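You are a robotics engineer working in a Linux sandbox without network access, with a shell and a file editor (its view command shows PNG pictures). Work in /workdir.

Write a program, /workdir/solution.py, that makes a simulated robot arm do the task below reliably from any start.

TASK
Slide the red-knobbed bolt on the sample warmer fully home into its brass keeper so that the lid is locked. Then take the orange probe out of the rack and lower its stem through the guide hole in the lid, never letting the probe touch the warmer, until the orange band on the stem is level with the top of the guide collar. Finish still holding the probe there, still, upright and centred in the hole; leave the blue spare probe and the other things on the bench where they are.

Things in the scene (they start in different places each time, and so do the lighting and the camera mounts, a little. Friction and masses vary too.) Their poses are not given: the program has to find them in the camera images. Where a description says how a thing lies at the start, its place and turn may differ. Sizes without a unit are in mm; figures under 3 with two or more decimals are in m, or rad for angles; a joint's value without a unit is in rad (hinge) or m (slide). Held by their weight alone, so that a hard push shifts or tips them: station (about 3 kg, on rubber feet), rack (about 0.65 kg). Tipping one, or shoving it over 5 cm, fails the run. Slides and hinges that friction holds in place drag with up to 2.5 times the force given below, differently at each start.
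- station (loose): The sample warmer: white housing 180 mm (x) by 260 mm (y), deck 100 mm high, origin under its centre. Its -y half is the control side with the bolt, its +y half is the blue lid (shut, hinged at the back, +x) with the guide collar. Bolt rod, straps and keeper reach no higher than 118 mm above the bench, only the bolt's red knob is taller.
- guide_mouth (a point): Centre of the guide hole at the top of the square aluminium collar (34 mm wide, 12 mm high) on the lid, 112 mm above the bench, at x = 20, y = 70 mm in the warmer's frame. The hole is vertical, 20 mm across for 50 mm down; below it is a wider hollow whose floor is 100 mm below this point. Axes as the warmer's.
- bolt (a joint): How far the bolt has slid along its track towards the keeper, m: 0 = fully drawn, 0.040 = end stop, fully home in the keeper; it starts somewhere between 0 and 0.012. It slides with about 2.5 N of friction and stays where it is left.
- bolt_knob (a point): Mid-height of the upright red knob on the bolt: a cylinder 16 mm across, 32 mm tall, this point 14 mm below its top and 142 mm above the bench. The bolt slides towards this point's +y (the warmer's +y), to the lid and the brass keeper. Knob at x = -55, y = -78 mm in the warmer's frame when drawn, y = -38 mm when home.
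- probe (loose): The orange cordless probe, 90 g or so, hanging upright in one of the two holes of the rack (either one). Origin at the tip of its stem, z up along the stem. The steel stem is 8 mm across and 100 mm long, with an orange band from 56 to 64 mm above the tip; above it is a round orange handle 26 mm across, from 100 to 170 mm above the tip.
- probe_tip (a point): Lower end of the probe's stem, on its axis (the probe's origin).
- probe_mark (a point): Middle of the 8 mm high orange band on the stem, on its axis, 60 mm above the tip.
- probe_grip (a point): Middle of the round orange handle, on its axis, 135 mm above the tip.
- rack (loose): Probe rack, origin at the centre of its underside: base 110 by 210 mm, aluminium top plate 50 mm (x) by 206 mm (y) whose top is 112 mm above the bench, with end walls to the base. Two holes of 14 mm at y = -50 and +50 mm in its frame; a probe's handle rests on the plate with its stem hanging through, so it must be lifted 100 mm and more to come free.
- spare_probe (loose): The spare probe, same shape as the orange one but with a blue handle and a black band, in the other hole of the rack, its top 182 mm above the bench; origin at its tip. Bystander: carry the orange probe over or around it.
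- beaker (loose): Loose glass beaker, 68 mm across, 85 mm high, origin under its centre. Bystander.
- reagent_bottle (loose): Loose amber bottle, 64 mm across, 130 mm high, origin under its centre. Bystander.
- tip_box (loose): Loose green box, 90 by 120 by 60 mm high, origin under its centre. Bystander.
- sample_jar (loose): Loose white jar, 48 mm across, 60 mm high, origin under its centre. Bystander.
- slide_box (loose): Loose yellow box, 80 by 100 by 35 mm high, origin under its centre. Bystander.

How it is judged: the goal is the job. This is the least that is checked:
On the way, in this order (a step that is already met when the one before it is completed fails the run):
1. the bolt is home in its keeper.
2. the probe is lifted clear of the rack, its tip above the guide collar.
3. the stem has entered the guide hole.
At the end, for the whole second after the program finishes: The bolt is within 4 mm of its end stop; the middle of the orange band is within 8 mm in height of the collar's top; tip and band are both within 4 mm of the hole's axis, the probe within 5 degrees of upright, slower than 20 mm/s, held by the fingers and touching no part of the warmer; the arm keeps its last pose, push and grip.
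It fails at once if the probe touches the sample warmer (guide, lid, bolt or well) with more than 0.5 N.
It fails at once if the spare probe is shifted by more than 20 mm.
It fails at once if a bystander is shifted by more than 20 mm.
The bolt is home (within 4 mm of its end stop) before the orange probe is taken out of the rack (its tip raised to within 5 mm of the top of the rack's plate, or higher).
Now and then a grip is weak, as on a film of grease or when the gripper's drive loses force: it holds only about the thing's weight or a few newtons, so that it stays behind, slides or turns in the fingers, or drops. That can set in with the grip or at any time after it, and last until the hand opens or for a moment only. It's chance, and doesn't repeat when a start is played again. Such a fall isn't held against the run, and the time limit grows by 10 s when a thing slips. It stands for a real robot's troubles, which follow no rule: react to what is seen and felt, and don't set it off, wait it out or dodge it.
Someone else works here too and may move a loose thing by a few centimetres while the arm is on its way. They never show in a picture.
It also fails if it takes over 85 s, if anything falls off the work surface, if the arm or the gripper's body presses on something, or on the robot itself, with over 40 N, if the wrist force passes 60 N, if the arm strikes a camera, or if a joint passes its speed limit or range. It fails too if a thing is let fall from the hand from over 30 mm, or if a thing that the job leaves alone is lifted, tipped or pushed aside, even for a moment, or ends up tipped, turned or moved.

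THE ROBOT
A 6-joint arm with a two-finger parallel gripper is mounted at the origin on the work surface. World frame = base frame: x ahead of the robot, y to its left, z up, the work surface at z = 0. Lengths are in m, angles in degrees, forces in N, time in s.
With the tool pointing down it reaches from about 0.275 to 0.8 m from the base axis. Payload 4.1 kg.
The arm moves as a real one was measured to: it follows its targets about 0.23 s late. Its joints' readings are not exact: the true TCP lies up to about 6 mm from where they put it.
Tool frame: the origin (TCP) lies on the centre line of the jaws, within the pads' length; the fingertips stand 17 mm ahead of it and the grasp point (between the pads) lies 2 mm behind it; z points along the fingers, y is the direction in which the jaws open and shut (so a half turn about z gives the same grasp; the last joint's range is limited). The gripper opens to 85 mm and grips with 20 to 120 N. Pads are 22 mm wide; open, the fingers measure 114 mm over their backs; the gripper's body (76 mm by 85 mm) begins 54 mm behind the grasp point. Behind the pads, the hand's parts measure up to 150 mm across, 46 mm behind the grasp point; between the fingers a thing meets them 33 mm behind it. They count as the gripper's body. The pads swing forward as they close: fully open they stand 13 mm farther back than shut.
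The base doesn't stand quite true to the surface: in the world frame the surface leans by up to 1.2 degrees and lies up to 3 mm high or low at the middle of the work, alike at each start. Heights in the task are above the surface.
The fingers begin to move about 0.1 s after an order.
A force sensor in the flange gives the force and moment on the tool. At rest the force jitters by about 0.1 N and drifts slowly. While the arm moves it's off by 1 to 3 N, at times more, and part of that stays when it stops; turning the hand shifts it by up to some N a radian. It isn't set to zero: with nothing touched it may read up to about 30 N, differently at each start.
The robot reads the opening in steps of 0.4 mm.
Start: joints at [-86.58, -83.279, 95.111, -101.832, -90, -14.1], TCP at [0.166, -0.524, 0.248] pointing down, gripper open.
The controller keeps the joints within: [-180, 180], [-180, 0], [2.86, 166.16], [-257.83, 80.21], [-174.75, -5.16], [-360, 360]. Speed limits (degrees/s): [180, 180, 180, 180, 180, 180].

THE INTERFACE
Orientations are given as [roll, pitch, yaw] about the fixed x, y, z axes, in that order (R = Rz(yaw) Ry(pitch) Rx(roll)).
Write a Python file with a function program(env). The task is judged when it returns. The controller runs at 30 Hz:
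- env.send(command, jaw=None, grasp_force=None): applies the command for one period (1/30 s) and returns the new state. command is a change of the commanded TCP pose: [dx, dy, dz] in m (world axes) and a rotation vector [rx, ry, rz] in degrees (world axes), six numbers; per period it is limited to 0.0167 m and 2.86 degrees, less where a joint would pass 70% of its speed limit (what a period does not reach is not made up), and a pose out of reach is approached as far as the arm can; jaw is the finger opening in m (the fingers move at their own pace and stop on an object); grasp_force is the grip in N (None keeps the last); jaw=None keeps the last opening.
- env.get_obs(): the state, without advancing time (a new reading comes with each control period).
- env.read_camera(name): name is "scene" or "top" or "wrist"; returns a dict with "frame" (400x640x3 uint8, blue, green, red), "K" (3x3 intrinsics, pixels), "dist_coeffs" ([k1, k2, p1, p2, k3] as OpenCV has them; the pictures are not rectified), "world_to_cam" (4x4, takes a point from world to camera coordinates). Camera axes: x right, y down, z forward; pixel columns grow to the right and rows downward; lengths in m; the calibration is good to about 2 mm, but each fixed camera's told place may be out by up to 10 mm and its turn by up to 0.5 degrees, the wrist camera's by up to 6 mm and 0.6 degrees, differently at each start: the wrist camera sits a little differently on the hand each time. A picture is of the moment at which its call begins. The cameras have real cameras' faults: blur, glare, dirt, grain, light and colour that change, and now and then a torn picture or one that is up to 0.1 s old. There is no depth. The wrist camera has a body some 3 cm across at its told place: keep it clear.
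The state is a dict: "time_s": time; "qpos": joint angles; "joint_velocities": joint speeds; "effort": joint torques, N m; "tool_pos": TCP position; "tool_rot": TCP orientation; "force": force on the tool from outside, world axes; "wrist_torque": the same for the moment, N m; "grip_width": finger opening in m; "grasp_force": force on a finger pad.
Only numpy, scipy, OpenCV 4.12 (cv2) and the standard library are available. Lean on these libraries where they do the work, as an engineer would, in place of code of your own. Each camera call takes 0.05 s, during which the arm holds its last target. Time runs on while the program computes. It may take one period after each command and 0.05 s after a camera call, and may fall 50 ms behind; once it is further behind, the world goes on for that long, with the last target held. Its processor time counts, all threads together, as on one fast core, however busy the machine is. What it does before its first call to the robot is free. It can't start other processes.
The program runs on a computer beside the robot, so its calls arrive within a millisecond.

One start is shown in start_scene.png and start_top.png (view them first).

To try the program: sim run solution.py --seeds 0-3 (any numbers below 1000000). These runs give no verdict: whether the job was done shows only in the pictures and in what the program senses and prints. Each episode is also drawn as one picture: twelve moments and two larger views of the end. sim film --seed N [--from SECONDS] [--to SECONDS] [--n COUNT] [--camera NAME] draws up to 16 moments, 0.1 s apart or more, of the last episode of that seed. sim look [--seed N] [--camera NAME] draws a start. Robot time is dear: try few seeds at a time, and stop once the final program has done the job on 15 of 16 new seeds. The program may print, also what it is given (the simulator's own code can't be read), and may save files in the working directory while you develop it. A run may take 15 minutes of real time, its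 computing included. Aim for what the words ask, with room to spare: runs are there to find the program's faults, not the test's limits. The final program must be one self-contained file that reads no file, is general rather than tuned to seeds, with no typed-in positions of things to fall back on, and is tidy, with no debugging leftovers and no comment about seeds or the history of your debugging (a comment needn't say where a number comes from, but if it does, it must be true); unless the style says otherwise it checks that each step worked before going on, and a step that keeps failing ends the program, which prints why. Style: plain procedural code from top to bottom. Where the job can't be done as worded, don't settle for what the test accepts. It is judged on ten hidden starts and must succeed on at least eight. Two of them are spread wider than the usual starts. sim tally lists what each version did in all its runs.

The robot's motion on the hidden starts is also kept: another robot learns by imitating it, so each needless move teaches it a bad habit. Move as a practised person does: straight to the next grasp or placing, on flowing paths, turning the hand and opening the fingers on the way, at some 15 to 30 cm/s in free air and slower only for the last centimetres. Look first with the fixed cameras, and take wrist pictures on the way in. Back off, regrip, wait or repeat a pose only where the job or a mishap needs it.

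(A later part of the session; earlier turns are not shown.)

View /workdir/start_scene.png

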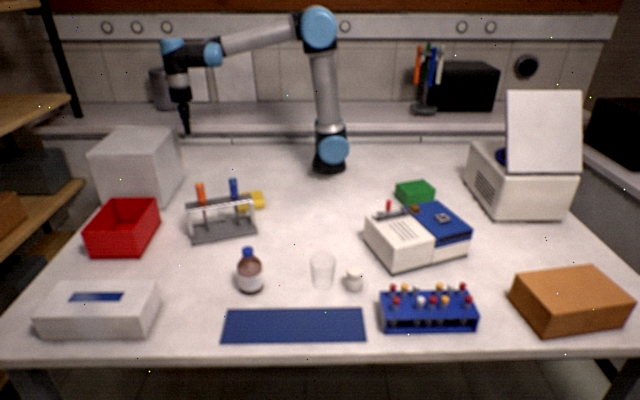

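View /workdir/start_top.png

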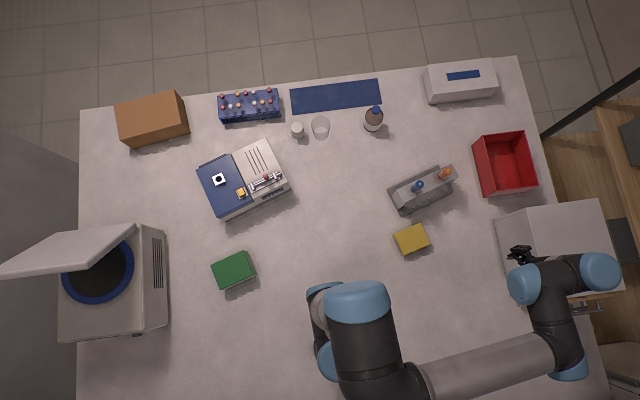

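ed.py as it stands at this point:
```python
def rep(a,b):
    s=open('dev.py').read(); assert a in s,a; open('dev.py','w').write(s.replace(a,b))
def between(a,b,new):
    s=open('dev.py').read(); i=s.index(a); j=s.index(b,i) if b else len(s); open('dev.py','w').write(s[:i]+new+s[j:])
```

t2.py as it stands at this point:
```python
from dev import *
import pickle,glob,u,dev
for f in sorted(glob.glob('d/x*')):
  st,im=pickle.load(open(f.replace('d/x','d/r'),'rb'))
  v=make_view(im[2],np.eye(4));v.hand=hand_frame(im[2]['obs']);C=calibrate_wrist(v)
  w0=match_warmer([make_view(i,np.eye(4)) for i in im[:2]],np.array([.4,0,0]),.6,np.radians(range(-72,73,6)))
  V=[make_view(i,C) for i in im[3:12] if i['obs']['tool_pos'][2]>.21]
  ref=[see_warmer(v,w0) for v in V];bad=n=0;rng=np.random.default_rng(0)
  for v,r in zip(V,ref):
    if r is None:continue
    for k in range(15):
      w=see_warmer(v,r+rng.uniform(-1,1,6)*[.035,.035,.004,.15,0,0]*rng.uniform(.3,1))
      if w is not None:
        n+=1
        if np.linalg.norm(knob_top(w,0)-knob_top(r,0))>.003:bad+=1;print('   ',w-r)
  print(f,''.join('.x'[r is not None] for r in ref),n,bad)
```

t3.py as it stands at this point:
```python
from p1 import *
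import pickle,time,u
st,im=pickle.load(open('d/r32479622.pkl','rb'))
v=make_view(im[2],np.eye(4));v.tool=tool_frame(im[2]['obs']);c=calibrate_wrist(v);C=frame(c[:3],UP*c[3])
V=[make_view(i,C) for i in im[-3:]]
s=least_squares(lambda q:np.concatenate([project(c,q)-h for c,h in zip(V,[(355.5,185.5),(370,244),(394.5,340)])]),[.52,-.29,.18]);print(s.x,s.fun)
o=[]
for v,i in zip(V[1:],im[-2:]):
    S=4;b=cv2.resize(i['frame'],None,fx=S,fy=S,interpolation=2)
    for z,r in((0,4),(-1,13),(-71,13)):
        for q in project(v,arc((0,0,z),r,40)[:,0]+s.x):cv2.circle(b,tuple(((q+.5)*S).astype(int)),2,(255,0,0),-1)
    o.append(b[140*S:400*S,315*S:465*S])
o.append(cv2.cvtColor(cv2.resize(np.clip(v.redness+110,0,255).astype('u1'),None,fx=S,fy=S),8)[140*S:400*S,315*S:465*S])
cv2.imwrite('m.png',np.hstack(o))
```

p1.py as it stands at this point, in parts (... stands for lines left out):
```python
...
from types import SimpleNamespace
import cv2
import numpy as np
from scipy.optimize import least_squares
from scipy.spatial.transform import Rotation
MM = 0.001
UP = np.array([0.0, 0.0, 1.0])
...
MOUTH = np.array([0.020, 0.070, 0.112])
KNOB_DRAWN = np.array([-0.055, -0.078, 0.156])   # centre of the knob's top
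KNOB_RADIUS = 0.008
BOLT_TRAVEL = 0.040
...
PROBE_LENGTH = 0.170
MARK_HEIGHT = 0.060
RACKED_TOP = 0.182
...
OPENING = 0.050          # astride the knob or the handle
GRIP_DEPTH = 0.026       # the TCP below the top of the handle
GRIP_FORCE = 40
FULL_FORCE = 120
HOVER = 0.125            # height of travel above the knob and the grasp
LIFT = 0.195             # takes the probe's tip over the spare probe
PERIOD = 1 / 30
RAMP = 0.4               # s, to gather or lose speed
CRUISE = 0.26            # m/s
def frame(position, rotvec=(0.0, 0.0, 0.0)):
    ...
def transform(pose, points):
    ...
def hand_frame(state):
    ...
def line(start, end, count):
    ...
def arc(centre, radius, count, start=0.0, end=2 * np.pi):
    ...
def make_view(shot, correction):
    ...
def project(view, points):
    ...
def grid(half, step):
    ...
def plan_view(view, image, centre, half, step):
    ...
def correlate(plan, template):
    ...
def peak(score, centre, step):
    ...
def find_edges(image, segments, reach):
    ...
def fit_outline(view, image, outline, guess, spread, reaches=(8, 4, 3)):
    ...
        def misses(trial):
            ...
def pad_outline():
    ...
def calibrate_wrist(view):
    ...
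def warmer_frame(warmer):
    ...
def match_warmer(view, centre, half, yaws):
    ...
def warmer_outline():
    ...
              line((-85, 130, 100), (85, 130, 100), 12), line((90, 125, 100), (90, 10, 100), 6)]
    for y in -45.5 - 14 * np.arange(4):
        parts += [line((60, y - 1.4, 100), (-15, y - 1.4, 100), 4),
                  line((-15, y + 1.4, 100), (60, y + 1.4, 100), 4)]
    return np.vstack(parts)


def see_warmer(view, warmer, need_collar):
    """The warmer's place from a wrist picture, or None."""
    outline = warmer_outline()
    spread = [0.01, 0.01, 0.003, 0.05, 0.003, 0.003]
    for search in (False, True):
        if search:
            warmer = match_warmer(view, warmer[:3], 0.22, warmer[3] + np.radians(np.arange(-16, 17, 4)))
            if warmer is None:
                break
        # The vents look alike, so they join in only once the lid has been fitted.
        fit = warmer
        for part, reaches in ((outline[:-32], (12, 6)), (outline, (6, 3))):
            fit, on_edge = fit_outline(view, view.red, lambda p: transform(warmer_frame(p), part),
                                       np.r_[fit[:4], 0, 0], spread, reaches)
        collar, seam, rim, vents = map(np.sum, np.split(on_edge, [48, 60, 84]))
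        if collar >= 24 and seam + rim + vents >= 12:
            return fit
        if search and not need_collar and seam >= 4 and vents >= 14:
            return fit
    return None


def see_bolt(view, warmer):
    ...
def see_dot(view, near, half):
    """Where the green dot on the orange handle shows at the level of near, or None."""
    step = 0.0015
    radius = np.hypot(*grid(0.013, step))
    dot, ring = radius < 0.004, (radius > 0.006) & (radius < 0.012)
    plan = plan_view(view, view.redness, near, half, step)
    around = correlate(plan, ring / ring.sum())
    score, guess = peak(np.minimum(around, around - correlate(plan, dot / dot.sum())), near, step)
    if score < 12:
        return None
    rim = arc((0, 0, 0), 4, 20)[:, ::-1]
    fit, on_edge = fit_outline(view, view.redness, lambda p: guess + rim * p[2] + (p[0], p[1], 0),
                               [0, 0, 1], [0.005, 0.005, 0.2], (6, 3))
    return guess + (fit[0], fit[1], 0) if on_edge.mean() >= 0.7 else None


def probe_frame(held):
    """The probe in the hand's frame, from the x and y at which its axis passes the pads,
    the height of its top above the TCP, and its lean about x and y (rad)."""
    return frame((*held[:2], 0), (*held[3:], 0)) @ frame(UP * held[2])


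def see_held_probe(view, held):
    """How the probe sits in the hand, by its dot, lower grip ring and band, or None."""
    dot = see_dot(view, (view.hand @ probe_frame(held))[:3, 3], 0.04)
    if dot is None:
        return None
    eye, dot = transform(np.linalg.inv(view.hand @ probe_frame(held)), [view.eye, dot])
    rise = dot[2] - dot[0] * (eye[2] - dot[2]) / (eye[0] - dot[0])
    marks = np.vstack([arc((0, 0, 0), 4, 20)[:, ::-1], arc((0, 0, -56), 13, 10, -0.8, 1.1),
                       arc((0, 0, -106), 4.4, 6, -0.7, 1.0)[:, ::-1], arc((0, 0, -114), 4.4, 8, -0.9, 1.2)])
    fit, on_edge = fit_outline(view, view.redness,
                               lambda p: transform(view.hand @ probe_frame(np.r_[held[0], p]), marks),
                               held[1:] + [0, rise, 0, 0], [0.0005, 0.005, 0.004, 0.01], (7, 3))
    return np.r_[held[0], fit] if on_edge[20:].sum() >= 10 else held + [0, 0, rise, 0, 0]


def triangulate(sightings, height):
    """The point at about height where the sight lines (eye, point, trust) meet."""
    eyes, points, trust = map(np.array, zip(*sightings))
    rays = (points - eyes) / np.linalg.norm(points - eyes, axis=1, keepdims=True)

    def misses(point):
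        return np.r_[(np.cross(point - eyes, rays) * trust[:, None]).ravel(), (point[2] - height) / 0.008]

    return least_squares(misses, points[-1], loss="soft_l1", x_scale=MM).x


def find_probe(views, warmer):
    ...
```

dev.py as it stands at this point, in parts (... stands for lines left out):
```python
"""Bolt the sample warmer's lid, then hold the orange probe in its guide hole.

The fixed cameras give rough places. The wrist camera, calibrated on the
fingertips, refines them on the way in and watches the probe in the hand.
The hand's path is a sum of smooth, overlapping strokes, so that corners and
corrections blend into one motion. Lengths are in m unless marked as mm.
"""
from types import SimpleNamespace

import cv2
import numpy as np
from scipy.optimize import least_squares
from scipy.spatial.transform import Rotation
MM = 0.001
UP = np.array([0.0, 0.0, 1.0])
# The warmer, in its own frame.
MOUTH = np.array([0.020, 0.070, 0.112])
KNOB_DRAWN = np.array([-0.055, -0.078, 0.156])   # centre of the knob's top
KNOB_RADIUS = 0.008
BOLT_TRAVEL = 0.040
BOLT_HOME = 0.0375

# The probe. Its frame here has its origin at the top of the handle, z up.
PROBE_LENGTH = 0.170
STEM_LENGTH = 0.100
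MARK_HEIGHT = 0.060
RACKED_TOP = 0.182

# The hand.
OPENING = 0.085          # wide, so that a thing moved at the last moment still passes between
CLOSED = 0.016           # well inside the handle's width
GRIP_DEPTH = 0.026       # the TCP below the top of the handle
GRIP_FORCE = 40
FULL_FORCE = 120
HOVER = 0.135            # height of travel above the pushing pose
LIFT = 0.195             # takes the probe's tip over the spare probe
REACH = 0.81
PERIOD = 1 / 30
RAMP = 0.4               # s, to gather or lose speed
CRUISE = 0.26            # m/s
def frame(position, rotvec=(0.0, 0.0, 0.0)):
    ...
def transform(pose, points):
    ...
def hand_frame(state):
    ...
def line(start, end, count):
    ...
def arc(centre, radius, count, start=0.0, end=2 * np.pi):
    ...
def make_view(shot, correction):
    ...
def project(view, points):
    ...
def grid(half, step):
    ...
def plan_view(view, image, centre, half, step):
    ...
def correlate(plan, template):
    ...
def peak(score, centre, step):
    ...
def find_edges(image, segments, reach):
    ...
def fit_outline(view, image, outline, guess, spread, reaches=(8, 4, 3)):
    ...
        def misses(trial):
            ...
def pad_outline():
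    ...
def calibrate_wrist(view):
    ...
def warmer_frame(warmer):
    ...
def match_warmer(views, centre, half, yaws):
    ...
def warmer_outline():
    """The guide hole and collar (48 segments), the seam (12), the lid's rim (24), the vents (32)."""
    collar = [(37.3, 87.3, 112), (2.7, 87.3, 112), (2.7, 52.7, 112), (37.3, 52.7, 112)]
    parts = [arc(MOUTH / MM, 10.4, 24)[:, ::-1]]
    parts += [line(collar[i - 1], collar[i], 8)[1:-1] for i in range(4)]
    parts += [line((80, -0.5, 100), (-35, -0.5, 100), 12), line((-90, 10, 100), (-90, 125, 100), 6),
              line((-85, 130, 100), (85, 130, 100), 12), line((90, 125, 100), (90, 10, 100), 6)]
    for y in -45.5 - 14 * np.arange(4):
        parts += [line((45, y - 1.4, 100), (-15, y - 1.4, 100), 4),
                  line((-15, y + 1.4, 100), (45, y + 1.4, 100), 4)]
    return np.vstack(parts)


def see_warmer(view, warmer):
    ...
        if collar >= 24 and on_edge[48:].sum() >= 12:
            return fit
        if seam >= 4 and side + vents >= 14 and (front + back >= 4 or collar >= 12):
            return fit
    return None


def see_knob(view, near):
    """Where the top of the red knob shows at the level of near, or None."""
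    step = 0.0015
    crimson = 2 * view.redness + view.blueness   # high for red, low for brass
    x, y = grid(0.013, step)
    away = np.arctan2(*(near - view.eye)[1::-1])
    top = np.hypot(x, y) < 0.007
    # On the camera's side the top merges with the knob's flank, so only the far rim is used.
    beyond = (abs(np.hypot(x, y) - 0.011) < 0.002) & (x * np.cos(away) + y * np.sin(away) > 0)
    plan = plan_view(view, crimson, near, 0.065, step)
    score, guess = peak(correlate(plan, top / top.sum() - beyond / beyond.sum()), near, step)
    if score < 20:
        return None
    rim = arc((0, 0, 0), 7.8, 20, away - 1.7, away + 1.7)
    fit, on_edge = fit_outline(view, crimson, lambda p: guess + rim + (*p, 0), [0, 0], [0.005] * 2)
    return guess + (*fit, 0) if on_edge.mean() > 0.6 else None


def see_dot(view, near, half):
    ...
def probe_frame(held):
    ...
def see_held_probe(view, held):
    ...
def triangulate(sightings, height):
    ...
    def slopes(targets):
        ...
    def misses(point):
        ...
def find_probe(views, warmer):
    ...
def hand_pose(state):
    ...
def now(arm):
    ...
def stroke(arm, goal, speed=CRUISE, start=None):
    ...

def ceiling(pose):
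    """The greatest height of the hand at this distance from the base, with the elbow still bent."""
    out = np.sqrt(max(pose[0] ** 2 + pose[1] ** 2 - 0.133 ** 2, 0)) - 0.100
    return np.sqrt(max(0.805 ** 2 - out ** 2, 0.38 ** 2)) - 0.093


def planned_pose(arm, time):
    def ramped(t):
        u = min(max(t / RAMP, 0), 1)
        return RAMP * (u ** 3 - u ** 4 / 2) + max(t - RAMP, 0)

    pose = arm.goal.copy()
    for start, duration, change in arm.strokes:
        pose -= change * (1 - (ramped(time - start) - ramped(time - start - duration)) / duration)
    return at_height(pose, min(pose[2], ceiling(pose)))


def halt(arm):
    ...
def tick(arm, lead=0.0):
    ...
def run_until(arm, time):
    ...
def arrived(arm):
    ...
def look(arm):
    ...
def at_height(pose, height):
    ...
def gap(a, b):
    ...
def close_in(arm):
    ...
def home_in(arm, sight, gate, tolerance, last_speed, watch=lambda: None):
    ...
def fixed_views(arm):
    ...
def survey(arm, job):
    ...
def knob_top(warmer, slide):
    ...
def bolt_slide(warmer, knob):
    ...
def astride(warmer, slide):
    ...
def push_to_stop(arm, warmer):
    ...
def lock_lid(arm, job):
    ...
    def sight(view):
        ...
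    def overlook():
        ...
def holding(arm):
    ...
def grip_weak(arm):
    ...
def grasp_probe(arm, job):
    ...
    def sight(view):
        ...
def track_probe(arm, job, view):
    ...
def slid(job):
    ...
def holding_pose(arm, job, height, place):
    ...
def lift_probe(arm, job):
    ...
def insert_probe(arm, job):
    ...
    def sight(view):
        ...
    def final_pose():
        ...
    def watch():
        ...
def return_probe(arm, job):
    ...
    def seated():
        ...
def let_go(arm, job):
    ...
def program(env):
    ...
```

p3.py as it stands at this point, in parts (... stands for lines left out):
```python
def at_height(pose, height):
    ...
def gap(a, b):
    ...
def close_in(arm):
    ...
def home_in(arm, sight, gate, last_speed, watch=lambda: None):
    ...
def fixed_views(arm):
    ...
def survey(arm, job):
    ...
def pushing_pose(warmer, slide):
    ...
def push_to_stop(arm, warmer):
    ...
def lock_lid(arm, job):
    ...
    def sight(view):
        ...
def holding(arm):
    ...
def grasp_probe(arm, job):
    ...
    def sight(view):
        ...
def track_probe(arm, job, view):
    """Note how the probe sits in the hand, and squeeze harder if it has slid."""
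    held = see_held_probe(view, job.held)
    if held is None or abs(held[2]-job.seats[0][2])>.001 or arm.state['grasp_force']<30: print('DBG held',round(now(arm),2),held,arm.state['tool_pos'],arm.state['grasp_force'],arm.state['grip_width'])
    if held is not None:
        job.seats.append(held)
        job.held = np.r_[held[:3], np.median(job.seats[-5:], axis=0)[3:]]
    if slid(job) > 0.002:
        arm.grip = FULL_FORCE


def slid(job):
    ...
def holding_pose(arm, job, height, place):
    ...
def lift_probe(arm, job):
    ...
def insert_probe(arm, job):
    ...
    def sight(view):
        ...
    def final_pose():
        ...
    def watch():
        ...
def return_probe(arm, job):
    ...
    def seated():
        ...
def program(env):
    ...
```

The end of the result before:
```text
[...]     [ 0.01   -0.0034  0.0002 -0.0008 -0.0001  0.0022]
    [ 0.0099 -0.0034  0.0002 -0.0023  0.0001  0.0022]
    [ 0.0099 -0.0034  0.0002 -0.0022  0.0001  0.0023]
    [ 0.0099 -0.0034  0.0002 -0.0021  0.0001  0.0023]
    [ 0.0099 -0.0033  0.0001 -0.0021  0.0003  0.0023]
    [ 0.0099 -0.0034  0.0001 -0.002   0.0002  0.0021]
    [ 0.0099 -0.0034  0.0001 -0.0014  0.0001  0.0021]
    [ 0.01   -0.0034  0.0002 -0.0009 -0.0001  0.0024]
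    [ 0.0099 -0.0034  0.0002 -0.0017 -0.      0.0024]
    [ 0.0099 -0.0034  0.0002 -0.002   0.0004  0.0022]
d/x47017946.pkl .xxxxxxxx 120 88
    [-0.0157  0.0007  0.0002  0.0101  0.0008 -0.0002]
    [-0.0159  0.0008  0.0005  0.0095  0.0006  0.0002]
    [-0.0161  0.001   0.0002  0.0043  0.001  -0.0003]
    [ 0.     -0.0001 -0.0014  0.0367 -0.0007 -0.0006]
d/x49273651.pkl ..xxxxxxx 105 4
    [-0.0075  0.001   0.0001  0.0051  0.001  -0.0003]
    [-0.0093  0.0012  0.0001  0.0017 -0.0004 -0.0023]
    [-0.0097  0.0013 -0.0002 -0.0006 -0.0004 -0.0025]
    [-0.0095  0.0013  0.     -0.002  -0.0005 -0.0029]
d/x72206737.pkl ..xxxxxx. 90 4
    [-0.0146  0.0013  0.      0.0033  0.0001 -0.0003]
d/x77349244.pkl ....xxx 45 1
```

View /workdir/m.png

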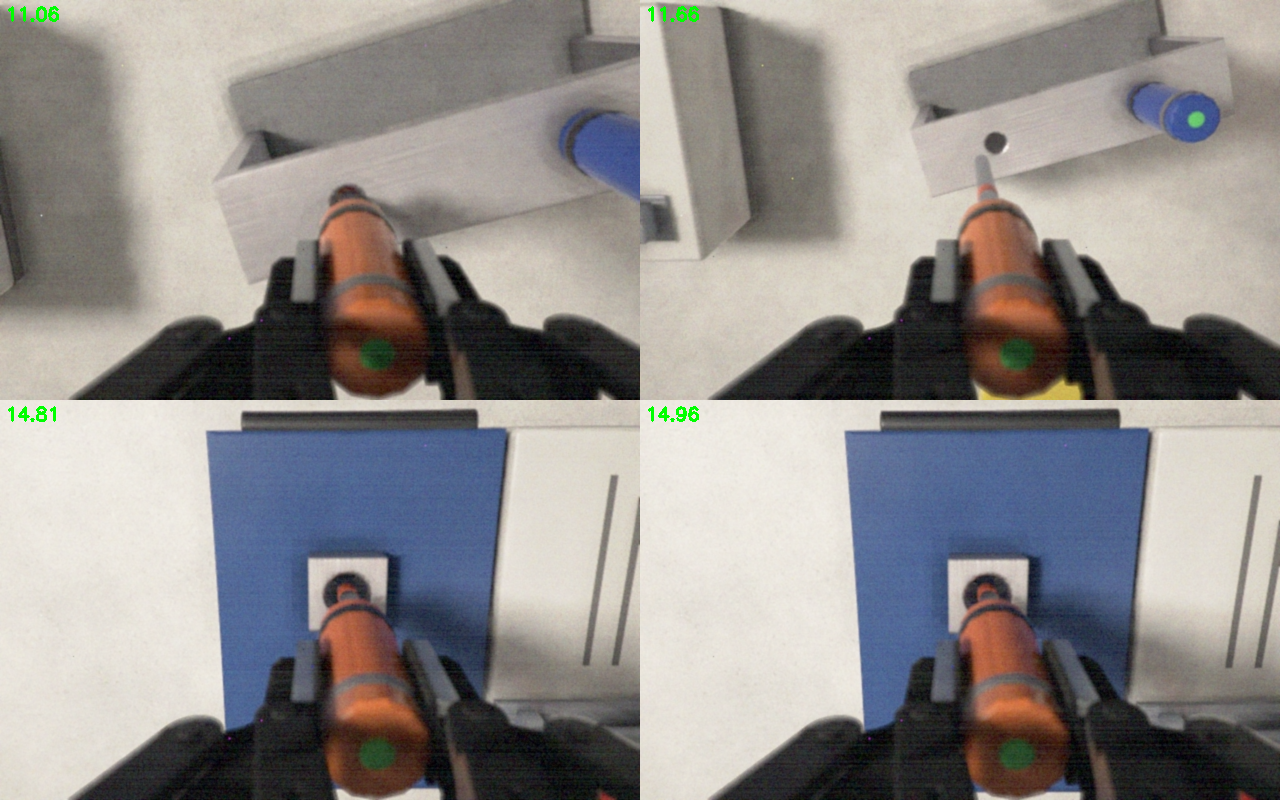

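```bash
cd /workdir; python3 - <<'E'
from ed import *
between("def see_warmer","def see_knob",'''def fit_warmer(view, warmer):
    """Refine the warmer's place on a wrist picture; also tells which edges bear it out."""
    outline = warmer_outline()
    spread = [0.01, 0.01, 0.003, 0.05, 0.003, 0.003]
    # The vents look alike, so they join in only once the lid has been fitted.
    for part, reaches in ((outline[:-32], (12, 6)), (outline, (6, 3))):
        warmer, on_edge = fit_outline(view, view.red, lambda p: transform(warmer_frame(p), part),
                                      np.r_[warmer[:4], 0, 0], spread, reaches)
    return warmer, on_edge


def see_warmer(view, expected):
    """The warmer's place from a wrist picture, or None."""
    fits = [fit_warmer(view, expected)]
    if fits[0][1][:48].sum() < 42:
        # The collar is not plainly where it was expected: the warmer may have been moved.
        found = match_warmer([view], expected[:3], 0.22, expected[3] + np.radians(range(-16, 17, 4)))
        if found is not None:
            fits.append(fit_warmer(view, found))
    warmer, on_edge = max(fits, key=lambda fit: fit[1].sum())
    collar, seam, front, side, back, vents = map(np.sum, np.split(on_edge, [48, 60, 66, 78, 84]))
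    by_collar = collar >= 26 and on_edge[48:].sum() >= 12
    by_deck = seam >= 4 and side + vents >= 14 and (front + back >= 4 or collar >= 12)
    return warmer if by_collar or by_deck else None


''')
rep('''    plan = plan_view(view, view.redness, near, half, step)
    around = correlate(plan, ring / ring.sum())
    score, guess = peak(np.minimum(around, around - correlate(plan, dot / dot.sum())), near, step)
    if score < 12:''','''    plan = plan_view(view, view.redness / (2 * view.red - view.redness + 30), near, half, step)
    around = correlate(plan, ring / ring.sum())
    score, guess = peak(np.minimum(2 * around, around - correlate(plan, dot / dot.sum())), near, step)
    if score < 0.06:''')
E
cat > t2.py <<'E'
from dev import *
import pickle,glob,u,dev,time
from multiprocessing import Pool
cv2.setNumThreads(1)
def one(f):
  st,im=pickle.load(open(f.replace('d/x','d/r'),'rb'))
  v=make_view(im[2],np.eye(4));v.hand=hand_frame(im[2]['obs']);C=calibrate_wrist(v)
  w0=match_warmer([make_view(i,np.eye(4)) for i in im[:2]],np.array([.4,0,0]),.6,np.radians(range(-72,73,6)));out=f;T=[]
  for I in([i for i in im[3:12] if i['obs']['tool_pos'][2]>.21],im[-15:]):
    V=[make_view(i,C) for i in I]
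    ref=[see_warmer(v,w0) for v in V];bad=[];n=0;rng=np.random.default_rng(0);m=np.median([r for r in ref if r is not None],0)
    for v,r in zip(V,ref):
      if r is None:continue
      for k in range(8):
        t=time.process_time();w=see_warmer(v,m+rng.uniform(-1,1,6)*[.035,.035,.004,.15,0,0]*rng.uniform(0,1));T.append(time.process_time()-t)
        if w is not None:
          n+=1;e=gap(transform(warmer_frame(w),MOUTH),transform(warmer_frame(m),MOUTH))
          if e>.002:bad.append(round(e*1e3))
    out+=' %s %d %s'%(''.join('.x'[r is not None] for r in ref),n,bad)
  H=[]
  for i in im:
    if i['obs']['grasp_force']>10:
      v=make_view(i,C);v.hand=hand_frame(i['obs']);H.append(see_held_probe(v,np.array([0,0,.026,0,0])))
  G=np.array([h for h in H if h is not None])
  return out+' held %d/%d %s t=%.3f'%(len(G),len(H),np.ptp(G,axis=0)[2:],np.mean(T))
for o in Pool(4).map(one,sorted(glob.glob('d/x*'))):print(o)
E
OPENBLAS_NUM_THREADS=1 python3 t2.py
```

```text
d/x02456280.pkl xxxxxxx 55 [3, 3, 3, 3, 3, 3, 3] xxxxxxxxxxxxxxx 120 [] held 36/36 [0.0004 0.0051 0.0083] t=0.030
d/x16990328.pkl .xxxxxxxx 64 [2, 2, 2, 2, 2, 2, 2, 2] xxxxxxxxxxxxxxx 120 [] held 33/33 [0.0005 0.0014 0.0134] t=0.030
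d/x17614376.pkl xxxxxxxx 59 [34, 34, 34, 33, 33, 33, 33, 33, 33, 33, 33, 32, 32, 32, 32, 32, 32, 32, 32] xxxxxxxxxxxxxxx 120 [] held 32/32 [0.0003 0.0038 0.0061] t=0.030
d/x24942696.pkl ..xxxxxxx 56 [] xxxxxxxxxxxxxxx 120 [] held 30/30 [0.0004 0.0013 0.0088] t=0.030
d/x28669869.pkl .xxxxxxxx 64 [2, 2, 2, 2] xxxxxxxxxxxxxxx 120 [] held 33/33 [0.0005 0.0027 0.016 ] t=0.029
d/x29672479.pkl ..xxxxxxx 56 [] xxxxxxxxxxxxxxx 120 [] held 34/34 [0.0003 0.0032 0.0113] t=0.029
d/x30653220.pkl ..xxxxxxx 56 [] xxxxxxxxxxxxxxx 120 [] held 30/30 [0.0004 0.0055 0.0069] t=0.029
d/x33530006.pkl ...xxxxxx 46 [] xxxxxxxxxxxxxxx 120 [] held 34/34 [0.0003 0.0024 0.0092] t=0.029
d/x35649006.pkl .xxxxxxx 56 [] xxxxxxxxxxxxxxx 120 [] held 35/35 [0.0007 0.0052 0.0154] t=0.029
d/x45003333.pkl ..xxxxx 40 [] xxxxxxxxxxxxxxx 120 [] held 30/30 [0.0005 0.0033 0.0123] t=0.028
d/x47017946.pkl .xxxxxxxx 64 [2, 2, 2, 2, 2, 2, 2, 2] xxxxxxxxxxxxxxx 120 [] held 31/31 [0.0002 0.0043 0.006 ] t=0.029
d/x49273651.pkl ..xxxxxxx 56 [] xxxxxxxxxxxxxxx 120 [] held 35/35 [0.0004 0.0023 0.0094] t=0.029
d/x72206737.pkl ..xxxxxx. 48 [] xxxxxxxxxxxxxxx 120 [] held 33/33 [0.0024 0.0068 0.0517] t=0.028
d/x77349244.pkl ....xxx 24 [] xxxxxxxxxxxxxxx 120 [] held 33/33 [0.0004 0.005  0.0071] t=0.028
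```

```bash
cd /workdir; cat > t3.py <<'E'
from dev import *
import pickle,u
for tag in('72206737','28669869','35649006'):
  st,im=pickle.load(open(f'd/r{tag}.pkl','rb'))
  v=make_view(im[2],np.eye(4));v.hand=hand_frame(im[2]['obs']);C=calibrate_wrist(v)
  for l0 in(0,.025,-.03):
    H=[]
    for i in im:
      if i['obs']['grasp_force']>10:
        v=make_view(i,C);v.hand=hand_frame(i['obs']);H.append(round(1e3*see_held_probe(v,np.array([0,0,.026,0,l0]))[4]))
    print(tag,l0,*H)
E
python3 t3.py
```

```text
72206737 0 -2 44 44 0 -6 -6 -5 -6 -5 -5 -5 -6 -6 -5 -5 -6 -5 -6 -6 -6 -7 -7 -7 -7 -6 -6 -6 -6 -6 -7 -6 -6 -6
72206737 0.025 42 42 42 41 -6 -5 -5 -5 -5 -5 -5 -5 -6 -5 -5 -6 -5 -6 -6 -6 -7 -7 -7 -7 -7 -6 -6 -6 -6 -7 -7 -6 -6
72206737 -0.03 -16 -15 -15 0 -7 -6 -6 -6 -6 -5 -5 -6 -6 -6 -6 -6 -6 -6 -7 -7 -7 -6 -7 -7 -7 -7 -6 -6 -7 -8 -7 -7 -7
28669869 0 -14 -15 -15 1 -7 -6 -6 -6 -7 -7 -7 -9 -6 -6 -5 -5 -5 -6 -6 -6 -6 -6 -6 -7 -7 -7 -5 -7 -6 -6 -7 -5 -6
28669869 0.025 49 49 48 46 -6 -5 -6 -7 -6 -6 -6 -8 -6 -6 -5 -6 -5 -5 -5 -5 -7 -7 -7 -7 -7 -6 -5 -6 -6 -5 -7 -6 -5
28669869 -0.03 -17 -17 -17 -1 -8 -7 -6 -7 -7 -7 -8 -8 -7 -6 -6 -7 -6 -6 -6 -6 -7 -8 -7 -8 -7 -7 -6 -6 -6 -7 -7 -6 -6
35649006 0 -13 -17 -15 -2 -8 -5 -5 -5 -5 -6 -6 -7 -5 -5 -5 -4 -5 -6 -5 -5 -6 -6 -6 -7 -8 -7 -7 -6 -4 -3 -5 -10 -8 -8 -7
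35649006 0.025 58 59 58 58 -8 -4 -4 -5 -4 -6 -6 -6 -5 -5 -5 -4 -6 -5 2 -5 -5 4 -7 -8 -8 -8 -8 -6 58 57 59 59 -8 -8 -6
35649006 -0.03 -14 -18 -17 -2 -9 -5 -5 -5 -5 -6 -6 -7 -6 -6 -5 -5 -6 -7 -6 -5 -7 -7 -7 -8 -8 -8 -8 -7 -5 -4 -5 -10 -9 -8 -7
```

```bash
cd /workdir; python3 - <<'E'
from ed import *
between("def see_held_probe","def triangulate",'''def see_held_probe(view, held, band_shows):
    """How the probe sits in the hand, or None.

    The dot tells how far it has slid; the lower grip ring and the band tell how it leans.
    """
    pose = view.hand @ probe_frame(held)
    dot = see_dot(view, pose[:3, 3], 0.04)
    if dot is None:
        return None

    def seat(lean):
        trial = np.r_[held[:4], lean]
        eye, point = transform(np.linalg.inv(view.hand @ probe_frame(trial)), [view.eye, dot])
        trial[2] += point[2] - point[0] * (eye[2] - point[2]) / (eye[0] - point[0])
        return trial

    def outline(rest):
        return transform(view.hand @ probe_frame(np.r_[held[0], rest]), marks)

    marks = np.vstack([arc((0, 0, 0), 4, 20)[:, ::-1], arc((0, 0, -56), 13, 10, -0.8, 1.1),
                       arc((0, 0, -106), 4.4, 6, -0.7, 1.0)[:, ::-1], arc((0, 0, -114), 4.4, 8, -0.9, 1.2)])
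    for turn in (0, -0.04, 0.04, -0.08, 0.08) if band_shows else ():
        fit, on_edge = fit_outline(view, view.redness, outline, seat(held[4] + turn)[1:],
                                   [0.0005, 0.005, 0.004, 0.01], (7, 3))
        if on_edge[20:30].sum() >= 7 and on_edge[30:].sum() >= 10:
            return np.r_[held[0], fit]
    return seat(held[4])


''')
rep("see_held_probe(view, job.held)","see_held_probe(view, job.held, band_shows)")
rep("    held = see_held_probe(view, job.held,",'''    band_shows = gap(view.hand[:, 3], job.top) > 0.02 or view.hand[2, 3] + job.held[2] > job.top[2] + 0.07
    held = see_held_probe(view, job.held,''')
E
cat > t3.py <<'E'
from dev import *
import pickle,u,glob
for f in sorted(glob.glob('d/x*')):
  st,im=pickle.load(open(f.replace('d/x','d/r'),'rb'))
  v=make_view(im[2],np.eye(4));v.hand=hand_frame(im[2]['obs']);C=calibrate_wrist(v);H=[];miss=0
  for i in [i for i in im if i['obs']['grasp_force']>10][4:]:
    v=make_view(i,C);v.hand=hand_frame(i['obs'])
    for l0 in(0,.025,-.03,.05,-.07,.08):
      l=see_held_probe(v,np.array([0,0,.026,0,l0]),True)[4]
      if l==l0:miss+=1
      else:H.append(round(1e3*l))
  print(f,len(H),miss,np.percentile(H,[0,5,50,95,100]))
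E
python3 t3.py
```

```text
d/x02456280.pkl 192 0 [-9. -3. -2.  1.  6.]
d/x16990328.pkl 174 0 [-6. -5. -4. -3.  0.]
d/x17614376.pkl 168 0 [-6. -5. -4. -2.  1.]
d/x24942696.pkl 156 0 [-7. -7. -6. -5.  2.]
d/x28669869.pkl 174 0 [-16.    -8.    -6.    -4.65  -1.  ]
d/x29672479.pkl 180 0 [-13.  -6.  -4.  -3.   6.]
d/x30653220.pkl 156 0 [-9.   -8.   -7.   -5.75  4.  ]
d/x33530006.pkl 180 0 [-7. -7. -5. -4. -2.]
d/x35649006.pkl 186 0 [-19.  -9.  -6.  -4.   4.]
d/x45003333.pkl 156 0 [-17.  -6.  -5.  -3.  -3.]
d/x47017946.pkl 162 0 [-5. -4. -4. -3. -1.]
d/x49273651.pkl 186 0 [-13.  -7.  -5.  -3.   4.]
d/x72206737.pkl 174 0 [-8. -7. -6. -5.  2.]
d/x77349244.pkl 174 0 [-5. -4. -3.  1.  5.]
```

```bash
cd /workdir; python3 - <<'E'
from ed import *
rep("The fixed cameras give","The fixed cameras give")
rep("(48 segments), the seam (12), the lid's rim (24), the vents (32).","(48 segments), the seam (12), the lid's front (6),\n    side (12) and back (6), and the vents in the deck (32).")
rep('''def planned_pose(arm, time):
''','''def planned_pose(arm, time):
    """Where the strokes under way put the hand at this time."""
''')
rep('''    out = np.sqrt(max(pose[0]''','''    # The wrist lies 0.133 aside and 0.100 inward of the TCP, and its height + 0.093 above the shoulder.
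    out = np.sqrt(max(pose[0]''')
rep("and its height + 0.093 above the shoulder","and z + 0.093 above the shoulder")
rep("# The probe. Its frame here has its origin at the top of the handle, z up.","# The probe. Its frame here has its origin at the top of the handle, z up.")
rep("MARK_HEIGHT = 0.060\nRACKED_TOP = 0.182","MARK_HEIGHT = 0.060      # the band above the tip\nRACKED_TOP = 0.182       # the handle's top above the bench, in the rack")
E
grep -v DBG dev.py > solution.py; sed -n '1,/^# -* motion/p' solution.py; awk 'length>110' solution.py; sim run solution.py --seeds 1000-1007 | cut -c1-220
```

```text
"""Bolt the sample warmer's lid, then hold the orange probe in its guide hole.

The fixed cameras give rough places. The wrist camera, calibrated on the
fingertips, refines them on the way in and watches the probe in the hand.
The hand's path is a sum of smooth, overlapping strokes, so that corners and
corrections blend into one motion. Lengths are in m unless marked as mm.
"""
from types import SimpleNamespace

import cv2
import numpy as np
from scipy.optimize import least_squares
from scipy.spatial.transform import Rotation

MM = 0.001
UP = np.array([0.0, 0.0, 1.0])

# The warmer, in its own frame.
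MOUTH = np.array([0.020, 0.070, 0.112])
KNOB_DRAWN = np.array([-0.055, -0.078, 0.156])   # centre of the knob's top
KNOB_RADIUS = 0.008
BOLT_TRAVEL = 0.040
BOLT_HOME = 0.0375

# The probe. Its frame here has its origin at the top of the handle, z up.
PROBE_LENGTH = 0.170
STEM_LENGTH = 0.100
MARK_HEIGHT = 0.060      # the band above the tip
RACKED_TOP = 0.182       # the handle's top above the bench, in the rack

# The hand.
OPENING = 0.085          # wide, so that a thing moved at the last moment still passes between
CLOSED = 0.016           # well inside the handle's width
GRIP_DEPTH = 0.026       # the TCP below the top of the handle
GRIP_FORCE = 40
FULL_FORCE = 120
HOVER = 0.135            # height of travel above the pushing pose
LIFT = 0.195             # takes the probe's tip over the spare probe

REACH = 0.81
PERIOD = 1 / 30
RAMP = 0.4               # s, to gather or lose speed
CRUISE = 0.26            # m/s


# ---------------------------------------------------------------- geometry

def frame(position, rotvec=(0.0, 0.0, 0.0)):
    pose = np.eye(4)
    pose[:3, :3] = cv2.Rodrigues(np.array(rotvec, float))[0]
    pose[:3, 3] = position
    return pose


def transform(pose, points):
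    return np.asarray(points) @ pose[:3, :3].T + pose[:3, 3]


def hand_frame(state):
    """The tool frame turned over about x, so that z points up."""
    turn = Rotation.from_euler("xyz", state["tool_rot"], degrees=True)
    return frame(state["tool_pos"], turn.as_rotvec()) @ np.diag([1, -1, -1, 1])


def line(start, end, count):
    """A straight outline as short segments; its ends are given in mm."""
    points = np.linspace(start, end, count + 1) * MM
    return np.stack([points[:-1], points[1:]], axis=1)


def arc(centre, radius, count, start=0.0, end=2 * np.pi):
    """A level arc as short segments; centre and radius are given in mm."""
    angle = np.linspace(start, end, count + 1)
    points = (centre + radius * np.c_[np.cos(angle), np.sin(angle), 0 * angle]) * MM
    return np.stack([points[:-1], points[1:]], axis=1)


# ------------------------------------------------------------- image tools

def make_view(shot, correction):
    """A picture with its calibration, split into the channels used below."""
    blue, green, red = cv2.split(cv2.medianBlur(shot["frame"], 3).astype(np.float32))
    to_cam = correction @ np.array(shot["world_to_cam"])
    return SimpleNamespace(K=np.array(shot["K"], float), dist=np.array(shot["dist_coeffs"], float),
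                           to_cam=to_cam, eye=np.linalg.inv(to_cam)[:3, 3],
                           red=red, redness=red - green, blueness=blue - red)


def project(view, points):
    in_cam = transform(view.to_cam, points)
    pixels = cv2.projectPoints(in_cam.reshape(-1, 3), np.zeros(3), np.zeros(3), view.K, view.dist)[0]
    return pixels.reshape(in_cam.shape[:-1] + (2,))


def grid(half, step):
    """x and y of the cells of a square plan, measured from its middle."""
    count = round(half / step)
    return np.meshgrid(*[np.arange(-count, count + 1) * step] * 2)


def plan_view(view, image, centre, half, step):
    """The image as it falls on a level grid about centre; NaN where unseen."""
    count = round(half / step)
    corner = centre - count * step * np.array([1, 1, 0])
    cell_to_cam = np.c_[view.to_cam[:3, :2] * step, transform(view.to_cam, corner)]
    size = (2 * count + 1,) * 2
    rectify = (np.linalg.inv(cell_to_cam), np.eye(3), size, cv2.CV_32FC1)
    cols, rows = cv2.initUndistortRectifyMap(view.K, view.dist, *rectify)
    plan = cv2.remap(image, cols, rows, cv2.INTER_LINEAR, borderValue=np.nan)
    # Far outside the picture the lens model folds back into it.
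    plan[np.hypot(*cv2.initUndistortRectifyMap(np.eye(3), None, *rectify)) > 1.0] = np.nan
    return plan


def correlate(plan, template):
    return cv2.filter2D(np.nan_to_num(plan), -1, template.astype(np.float32),
                        borderType=cv2.BORDER_CONSTANT)


def peak(score, centre, step):
    """The best score of a plan, and where in the world it lies."""
    _, best, _, cell = cv2.minMaxLoc(score)
    return best, centre + np.r_[np.array(cell) - len(score) // 2, 0] * step


def find_edges(image, segments, reach):
    """Search across each segment (pixels) for a step that is high on its left."""
    middle = segments.mean(axis=1)
    normal = (segments[:, 1] - segments[:, 0])[:, ::-1] * [1, -1]
    normal /= np.linalg.norm(normal, axis=1, keepdims=True) + 1e-9
    offsets = np.arange(-reach - 1, reach + 1.1, 0.25)
    samples = (middle[:, None] + normal[:, None] * offsets[:, None]).astype(np.float32)
    profile = cv2.remap(image, samples, None, cv2.INTER_CUBIC, borderMode=cv2.BORDER_REPLICATE)
    rise = profile[:, 8:] - profile[:, :-8]
    edge = middle + normal * offsets[4 + rise.argmax(axis=1), None]
    return edge, normal, rise.max(axis=1) > 3


def fit_outline(view, image, outline, guess, spread, reaches=(8, 4, 3)):
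    """Fit outline(parameters) to the image's edges, staying about spread from guess.

    Returns the parameters and, for each segment, whether it lies on an edge.
    """
    image = cv2.GaussianBlur(image, (0, 0), 1.2)
    guess, spread = np.array(guess, float), np.array(spread, float)
    change = np.zeros(len(guess))
    for reach in reaches:
        segments = outline(guess + change * spread)
        in_cam = transform(view.to_cam, segments[:, 0]) @ view.K.T
        pinhole = in_cam[:, :2] / in_cam[:, 2:]
        edge, normal, usable = find_edges(image, project(view, segments), reach)
        usable &= np.all((pinhole > 12) & (pinhole < np.array(image.shape[::-1]) - 12), axis=1)

        def misses(trial):
            pixels = project(view, outline(guess + trial * spread).mean(axis=1))
            return np.where(usable, ((pixels - edge) * normal).sum(axis=1), 0.0)

        # Over a few pixels the projection is as good as linear.
        miss = misses(change)
        slope = np.transpose([misses(change + d) - miss for d in np.eye(len(guess)) * 0.01]) / 0.01
        system, offset = np.vstack([slope, np.eye(len(guess))]), np.r_[miss, change]
        result = least_squares(lambda d: offset + system @ d, 0 * change, lambda d: system,
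                               loss="soft_l1", f_scale=0.7, ftol=1e-4, max_nfev=12)
        change = change + result.x
    return guess + change * spread, usable & (np.abs(result.fun[:len(miss)]) < 2)


# ---------------------------------------------------------- finding things

def pad_outline():
    """The silhouette of the open fingertips from the wrist camera, in the hand's frame."""
    pad = np.vstack([line((8.3, 49, -4), (8.3, 44, -4), 6),
                     line((6, 42.8, -4), (-6, 42.8, -4), 10),
                     line((-11.3, 42.8, 3), (-11.3, 42.8, 14), 8)])
    return np.vstack([pad, pad[:, ::-1] * [1, -1, 1]])


def calibrate_wrist(view):
    """The correction of the wrist camera's told pose that puts the pads where they show."""
    pads = transform(view.to_cam @ view.hand, pad_outline())
    own = SimpleNamespace(K=view.K, dist=view.dist, to_cam=np.eye(4))
    image = 60 * np.log(view.red + 20)

    pixels = project(own, pads)
    normal = (pixels[:, 1] - pixels[:, 0])[:, ::-1] * [1, -1]
    normal *= 3 / np.linalg.norm(normal, axis=1, keepdims=True)
    shifts = np.dstack(grid(32, 2)).reshape(-1, 1, 2)
    outside, inside = (cv2.remap(image, np.float32(pixels.mean(axis=1) + shifts + side), None,
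                                 cv2.INTER_LINEAR) for side in (normal, -normal))
    shift = shifts[np.minimum(outside - inside, 30).sum(axis=1).argmax(), 0]

    guess = np.r_[shift * pads[..., 2].mean() / view.K[0, 0], 0, 0]
    fit, on_edge = fit_outline(own, image, lambda p: transform(frame(p[:3], UP * p[3]), pads),
                               guess, [0.004, 0.004, 0.004, 0.005], (12, 5, 3))
    return frame(fit[:3], UP * fit[3]) if on_edge.mean() > 0.7 else None


def warmer_frame(warmer):
    """The pose of the warmer from its x, y, z, yaw and lean about x and y (rad)."""
    return frame(warmer[:3], (*warmer[4:], 0)) @ frame(0, UP * warmer[3])


def match_warmer(views, centre, half, yaws):
    """The rough place of the warmer, by its blue lid with the collar and keeper on it."""
    step, blue = 0.004, 0
    for view in views:
        tint = cv2.blur(view.blueness / (view.blueness + 2 * view.red + 30), (3, 3))
        plan = plan_view(view, tint, centre + 0.105 * UP, half, step)
        if np.isnan(plan).all():
            return None
        blue = blue + np.nan_to_num(np.clip((plan - np.nanpercentile(plan, 30)) / 0.07 - 1, -1, 1))
    x, y = grid(172, step / MM)
    found = []
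    for yaw in yaws:
        u, v = x * np.cos(yaw) + y * np.sin(yaw), y * np.cos(yaw) - x * np.sin(yaw)
        template = -1.0 * ((abs(u) < 105) & (v > -50) & (v < 146))
        template[(abs(u) < 89) & (abs(v - 66) < 64)] = 1
        template[(abs(u - 20) < 17) & (abs(v - 70) < 17) & (np.hypot(u - 20, v - 70) > 10)] = -4
        template[(abs(u + 55) < 16) & (abs(v - 21) < 16)] = -4
        score, place = peak(correlate(blue, template), centre, step)
        found.append((score, *place, yaw, 0, 0))
    return np.array(max(found)[1:])


def warmer_outline():
    """The guide hole and collar (48 segments), the seam (12), the lid's front (6),
    side (12) and back (6), and the vents in the deck (32)."""
    collar = [(37.3, 87.3, 112), (2.7, 87.3, 112), (2.7, 52.7, 112), (37.3, 52.7, 112)]
    parts = [arc(MOUTH / MM, 10.4, 24)[:, ::-1]]
    parts += [line(collar[i - 1], collar[i], 8)[1:-1] for i in range(4)]
    parts += [line((80, -0.5, 100), (-35, -0.5, 100), 12), line((-90, 10, 100), (-90, 125, 100), 6),
              line((-85, 130, 100), (85, 130, 100), 12), line((90, 125, 100), (90, 10, 100), 6)]
    for y in -45.5 - 14 * np.arange(4):
        parts += [line((45, y - 1.4, 100), (-15, y - 1.4, 100), 4),
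                  line((-15, y + 1.4, 100), (45, y + 1.4, 100), 4)]
    return np.vstack(parts)


def fit_warmer(view, warmer):
    """Refine the warmer's place on a wrist picture; also tells which edges bear it out."""
    outline = warmer_outline()
    spread = [0.01, 0.01, 0.003, 0.05, 0.003, 0.003]
    # The vents look alike, so they join in only once the lid has been fitted.
    for part, reaches in ((outline[:-32], (12, 6)), (outline, (6, 3))):
        warmer, on_edge = fit_outline(view, view.red, lambda p: transform(warmer_frame(p), part),
                                      np.r_[warmer[:4], 0, 0], spread, reaches)
    return warmer, on_edge


def see_warmer(view, expected):
    """The warmer's place from a wrist picture, or None."""
    fits = [fit_warmer(view, expected)]
    if fits[0][1][:48].sum() < 42:
        # The collar is not plainly where it was expected: the warmer may have been moved.
        found = match_warmer([view], expected[:3], 0.22, expected[3] + np.radians(range(-16, 17, 4)))
        if found is not None:
            fits.append(fit_warmer(view, found))
    warmer, on_edge = max(fits, key=lambda fit: fit[1].sum())
    collar, seam, front, side, back, vents = map(np.sum, np.split(on_edge, [48, 60, 66, 78, 84]))
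    by_collar = collar >= 26 and on_edge[48:].sum() >= 12
    by_deck = seam >= 4 and side + vents >= 14 and (front + back >= 4 or collar >= 12)
    return warmer if by_collar or by_deck else None


def see_knob(view, near):
    """Where the top of the red knob shows at the level of near, or None."""
    step = 0.0015
    crimson = 2 * view.redness + view.blueness   # high for red, low for brass
    x, y = grid(0.013, step)
    away = np.arctan2(*(near - view.eye)[1::-1])
    top = np.hypot(x, y) < 0.007
    # On the camera's side the top merges with the knob's flank, so only the far rim is used.
    beyond = (abs(np.hypot(x, y) - 0.011) < 0.002) & (x * np.cos(away) + y * np.sin(away) > 0)
    plan = plan_view(view, crimson, near, 0.065, step)
    score, guess = peak(correlate(plan, top / top.sum() - beyond / beyond.sum()), near, step)
    if score < 20:
        return None
    rim = arc((0, 0, 0), 7.8, 20, away - 1.7, away + 1.7)
    fit, on_edge = fit_outline(view, crimson, lambda p: guess + rim + (*p, 0), [0, 0], [0.005] * 2)
    return guess + (*fit, 0) if on_edge.mean() > 0.6 else None


def see_dot(view, near, half):
    """Where the green dot on the orange handle shows at the level of near, or None."""
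    step = 0.0015
    radius = np.hypot(*grid(0.013, step))
    dot, ring = radius < 0.004, (radius > 0.006) & (radius < 0.012)
    plan = plan_view(view, view.redness / (2 * view.red - view.redness + 30), near, half, step)
    around = correlate(plan, ring / ring.sum())
    score, guess = peak(np.minimum(2 * around, around - correlate(plan, dot / dot.sum())), near, step)
    if score < 0.06:
        return None
    rim = arc((0, 0, 0), 4, 20)[:, ::-1]
    fit, on_edge = fit_outline(view, view.redness, lambda p: guess + rim * p[2] + (p[0], p[1], 0),
                               [0, 0, 1], [0.005, 0.005, 0.2], (6, 3))
    return guess + (fit[0], fit[1], 0) if on_edge.mean() >= 0.7 else None


def probe_frame(held):
    """The probe in the hand's frame, from the x and y at which its axis passes the pads,
    the height of its top above the TCP, and its lean about x and y (rad)."""
    return frame((*held[:2], 0), (*held[3:], 0)) @ frame(UP * held[2])


def see_held_probe(view, held, band_shows):
    """How the probe sits in the hand, or None.

    The dot tells how far it has slid; the lower grip ring and the band tell how it leans.
    """
    pose = view.hand @ probe_frame(held)
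    dot = see_dot(view, pose[:3, 3], 0.04)
    if dot is None:
        return None

    def seat(lean):
        trial = np.r_[held[:4], lean]
        eye, point = transform(np.linalg.inv(view.hand @ probe_frame(trial)), [view.eye, dot])
        trial[2] += point[2] - point[0] * (eye[2] - point[2]) / (eye[0] - point[0])
        return trial

    def outline(rest):
        return transform(view.hand @ probe_frame(np.r_[held[0], rest]), marks)

    marks = np.vstack([arc((0, 0, 0), 4, 20)[:, ::-1], arc((0, 0, -56), 13, 10, -0.8, 1.1),
                       arc((0, 0, -106), 4.4, 6, -0.7, 1.0)[:, ::-1], arc((0, 0, -114), 4.4, 8, -0.9, 1.2)])
    for turn in (0, -0.04, 0.04, -0.08, 0.08) if band_shows else ():
        fit, on_edge = fit_outline(view, view.redness, outline, seat(held[4] + turn)[1:],
                                   [0.0005, 0.005, 0.004, 0.01], (7, 3))
        if on_edge[20:30].sum() >= 7 and on_edge[30:].sum() >= 10:
            return np.r_[held[0], fit]
    return seat(held[4])


def triangulate(sightings, height):
    """The point at about height where the sight lines (eye, point, error in rad) meet."""
    eyes, points, errors = map(np.array, zip(*sightings))

    def slopes(targets):
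        return (targets - eyes)[:, :2] / (targets - eyes)[:, 2:]

    def misses(point):
        return np.r_[((slopes(point) - slopes(points)) / errors[:, None]).ravel(), (point[2] - height) / 0.004]

    return least_squares(misses, points[-1], loss="soft_l1", x_scale=MM).x


def find_probe(views, warmer):
    """The rough top of the orange probe: a small orange spot 100 mm from a small blue one."""
    step, half, centre = 0.005, 0.85, 0.150 * UP
    orange, blue = 0, 0
    for view, slack in zip(views, (3, 7)):
        spots = []
        for colour in (np.minimum(1.5 * view.redness, -view.blueness), view.blueness):
            spot = cv2.morphologyEx(cv2.GaussianBlur(colour, (0, 0), 2), cv2.MORPH_TOPHAT, np.ones((17, 17)))
            spot = plan_view(view, cv2.dilate(spot, np.ones((slack, slack))), centre, half, step)
            spots.append(np.nan_to_num(spot ** 2 / (spot ** 2 + 25 ** 2)))
        orange, blue = orange + spots[0], blue + spots[1]
    x, y = grid(half, step)
    on_warmer = transform(np.linalg.inv(warmer_frame(warmer)), np.dstack([x, y, 0 * x]))
    free = np.any(abs(on_warmer[..., :2]) > [0.11, 0.15], axis=2) & (np.hypot(x, y) < REACH)
    free &= np.hypot(x, y) > 0.27
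    ring = np.uint8(abs(np.hypot(*grid(0.11, step)) - 0.1) < 0.006)
    score = orange * free * (0.5 + cv2.dilate(blue * free, ring))
    best, place = peak(cv2.GaussianBlur(score, (0, 0), 1), RACKED_TOP * UP, step)
    return place if best > 0.6 else None


# ------------------------------------------------------------------ motion
        return np.r_[((slopes(point) - slopes(points)) / errors[:, None]).ravel(), (point[2] - height) / 0.004]
            if gap(aim, arm.goal) > 0.0004 or abs(height - arm.goal[2]) > (0.001 if stage == "last" else 0.004):
seed 1000: ran (17.22 s, 0.1 s of it while the program computed)
  peaks (forces smoothed over 0.04 s; joint_speed as a share of its limit): {'wrist_N': 12.26, 'joint_speed': 0.23}; upsets: ['station was moved 30 mm at 3.2 s']
  printed:
    Done: the lid is bolted and the probe is held at its mark.
seed 1001: ran (19.06 s, 0.16 s of it while the program computed)
  peaks (forces smoothed over 0.04 s; joint_speed as a share of its limit): {'wrist_N': 10.81, 'joint_speed': 0.21}; upsets: ['station was moved 31 mm at 4.3 s']
  printed:
    Done: the lid is bolted and the probe is held at its mark.
seed 1002: ran (16.84 s, 0.12 s of it while the program computed)
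  peaks (forces smoothed over 0.04 s; joint_speed as a share of its limit): {'wrist_N': 10.04, 'joint_speed': 0.19}
  printed:
    Done: the lid is bolted and the probe is held at its mark.
seed 1003: ran (16.41 s, 0.14 s of it while the program computed)
  peaks (forces smoothed over 0.04 s; joint_speed as a share of its limit): {'wrist_N': 10.61, 'joint_speed': 0.2}; upsets: ['station was moved 34 mm at 2.7 s']
  printed:
    Done: the lid is bolted and the probe is held at its mark.
seed 1004: ran (16.31 s, 0.09 s of it while the program computed)
  peaks (forces smoothed over 0.04 s; joint_speed as a share of its limit): {'wrist_N': 9.49, 'joint_speed': 0.21}; upsets: ['station was moved 32 mm at 3.8 s']
  printed:
    Done: the lid is bolted and the probe is held at its mark.
seed 1005: ran (16.54 s, 0.06 s of it while the program computed)
  peaks (forces smoothed over 0.04 s; joint_speed as a share of its limit): {'wrist_N': 11.51, 'joint_speed': 0.24}
  printed:
    Done: the lid is bolted and the probe is held at its mark.
seed 1006: ran (17.63 s, 0.23 s of it while the program computed)
  peaks (forces smoothed over 0.04 s; joint_speed as a share of its limit): {'wrist_N': 11.19, 'joint_speed': 0.23}; upsets: ['station was moved 27 mm at 3.7 s']
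  printed:
    Done: the lid is bolted and the probe is held at its mark.
seed 1007: ran (17.12 s, 0.14 s of it while the program computed)
  peaks (forces smoothed over 0.04 s; joint_speed as a share of its limit): {'wrist_N': 12.1, 'joint_speed': 0.25}; upsets: ['station was moved 19 mm at 3.1 s']
  printed:
    Done: the lid is bolted and the probe is held at its mark.
seed 1000 drawn, picture: /workdir/pics/film_42_1000.png
seed 1001 drawn, picture: /workdir/pics/film_42_1001.png
seed 1002 drawn, picture: /workdir/pics/film_42_1002.png
seed 1003 drawn, picture: /workdir/pics/film_42_1003.png
seed 1004 drawn, picture: /workdir/pics/film_42_1004.png
seed 1005 drawn, picture: /workdir/pics/film_42_1005.png
seed 1006 drawn, picture: /workdir/pics/film_42_1006.png
seed 1007 drawn, picture: /workdir/pics/film_42_1007.png
8 run
```

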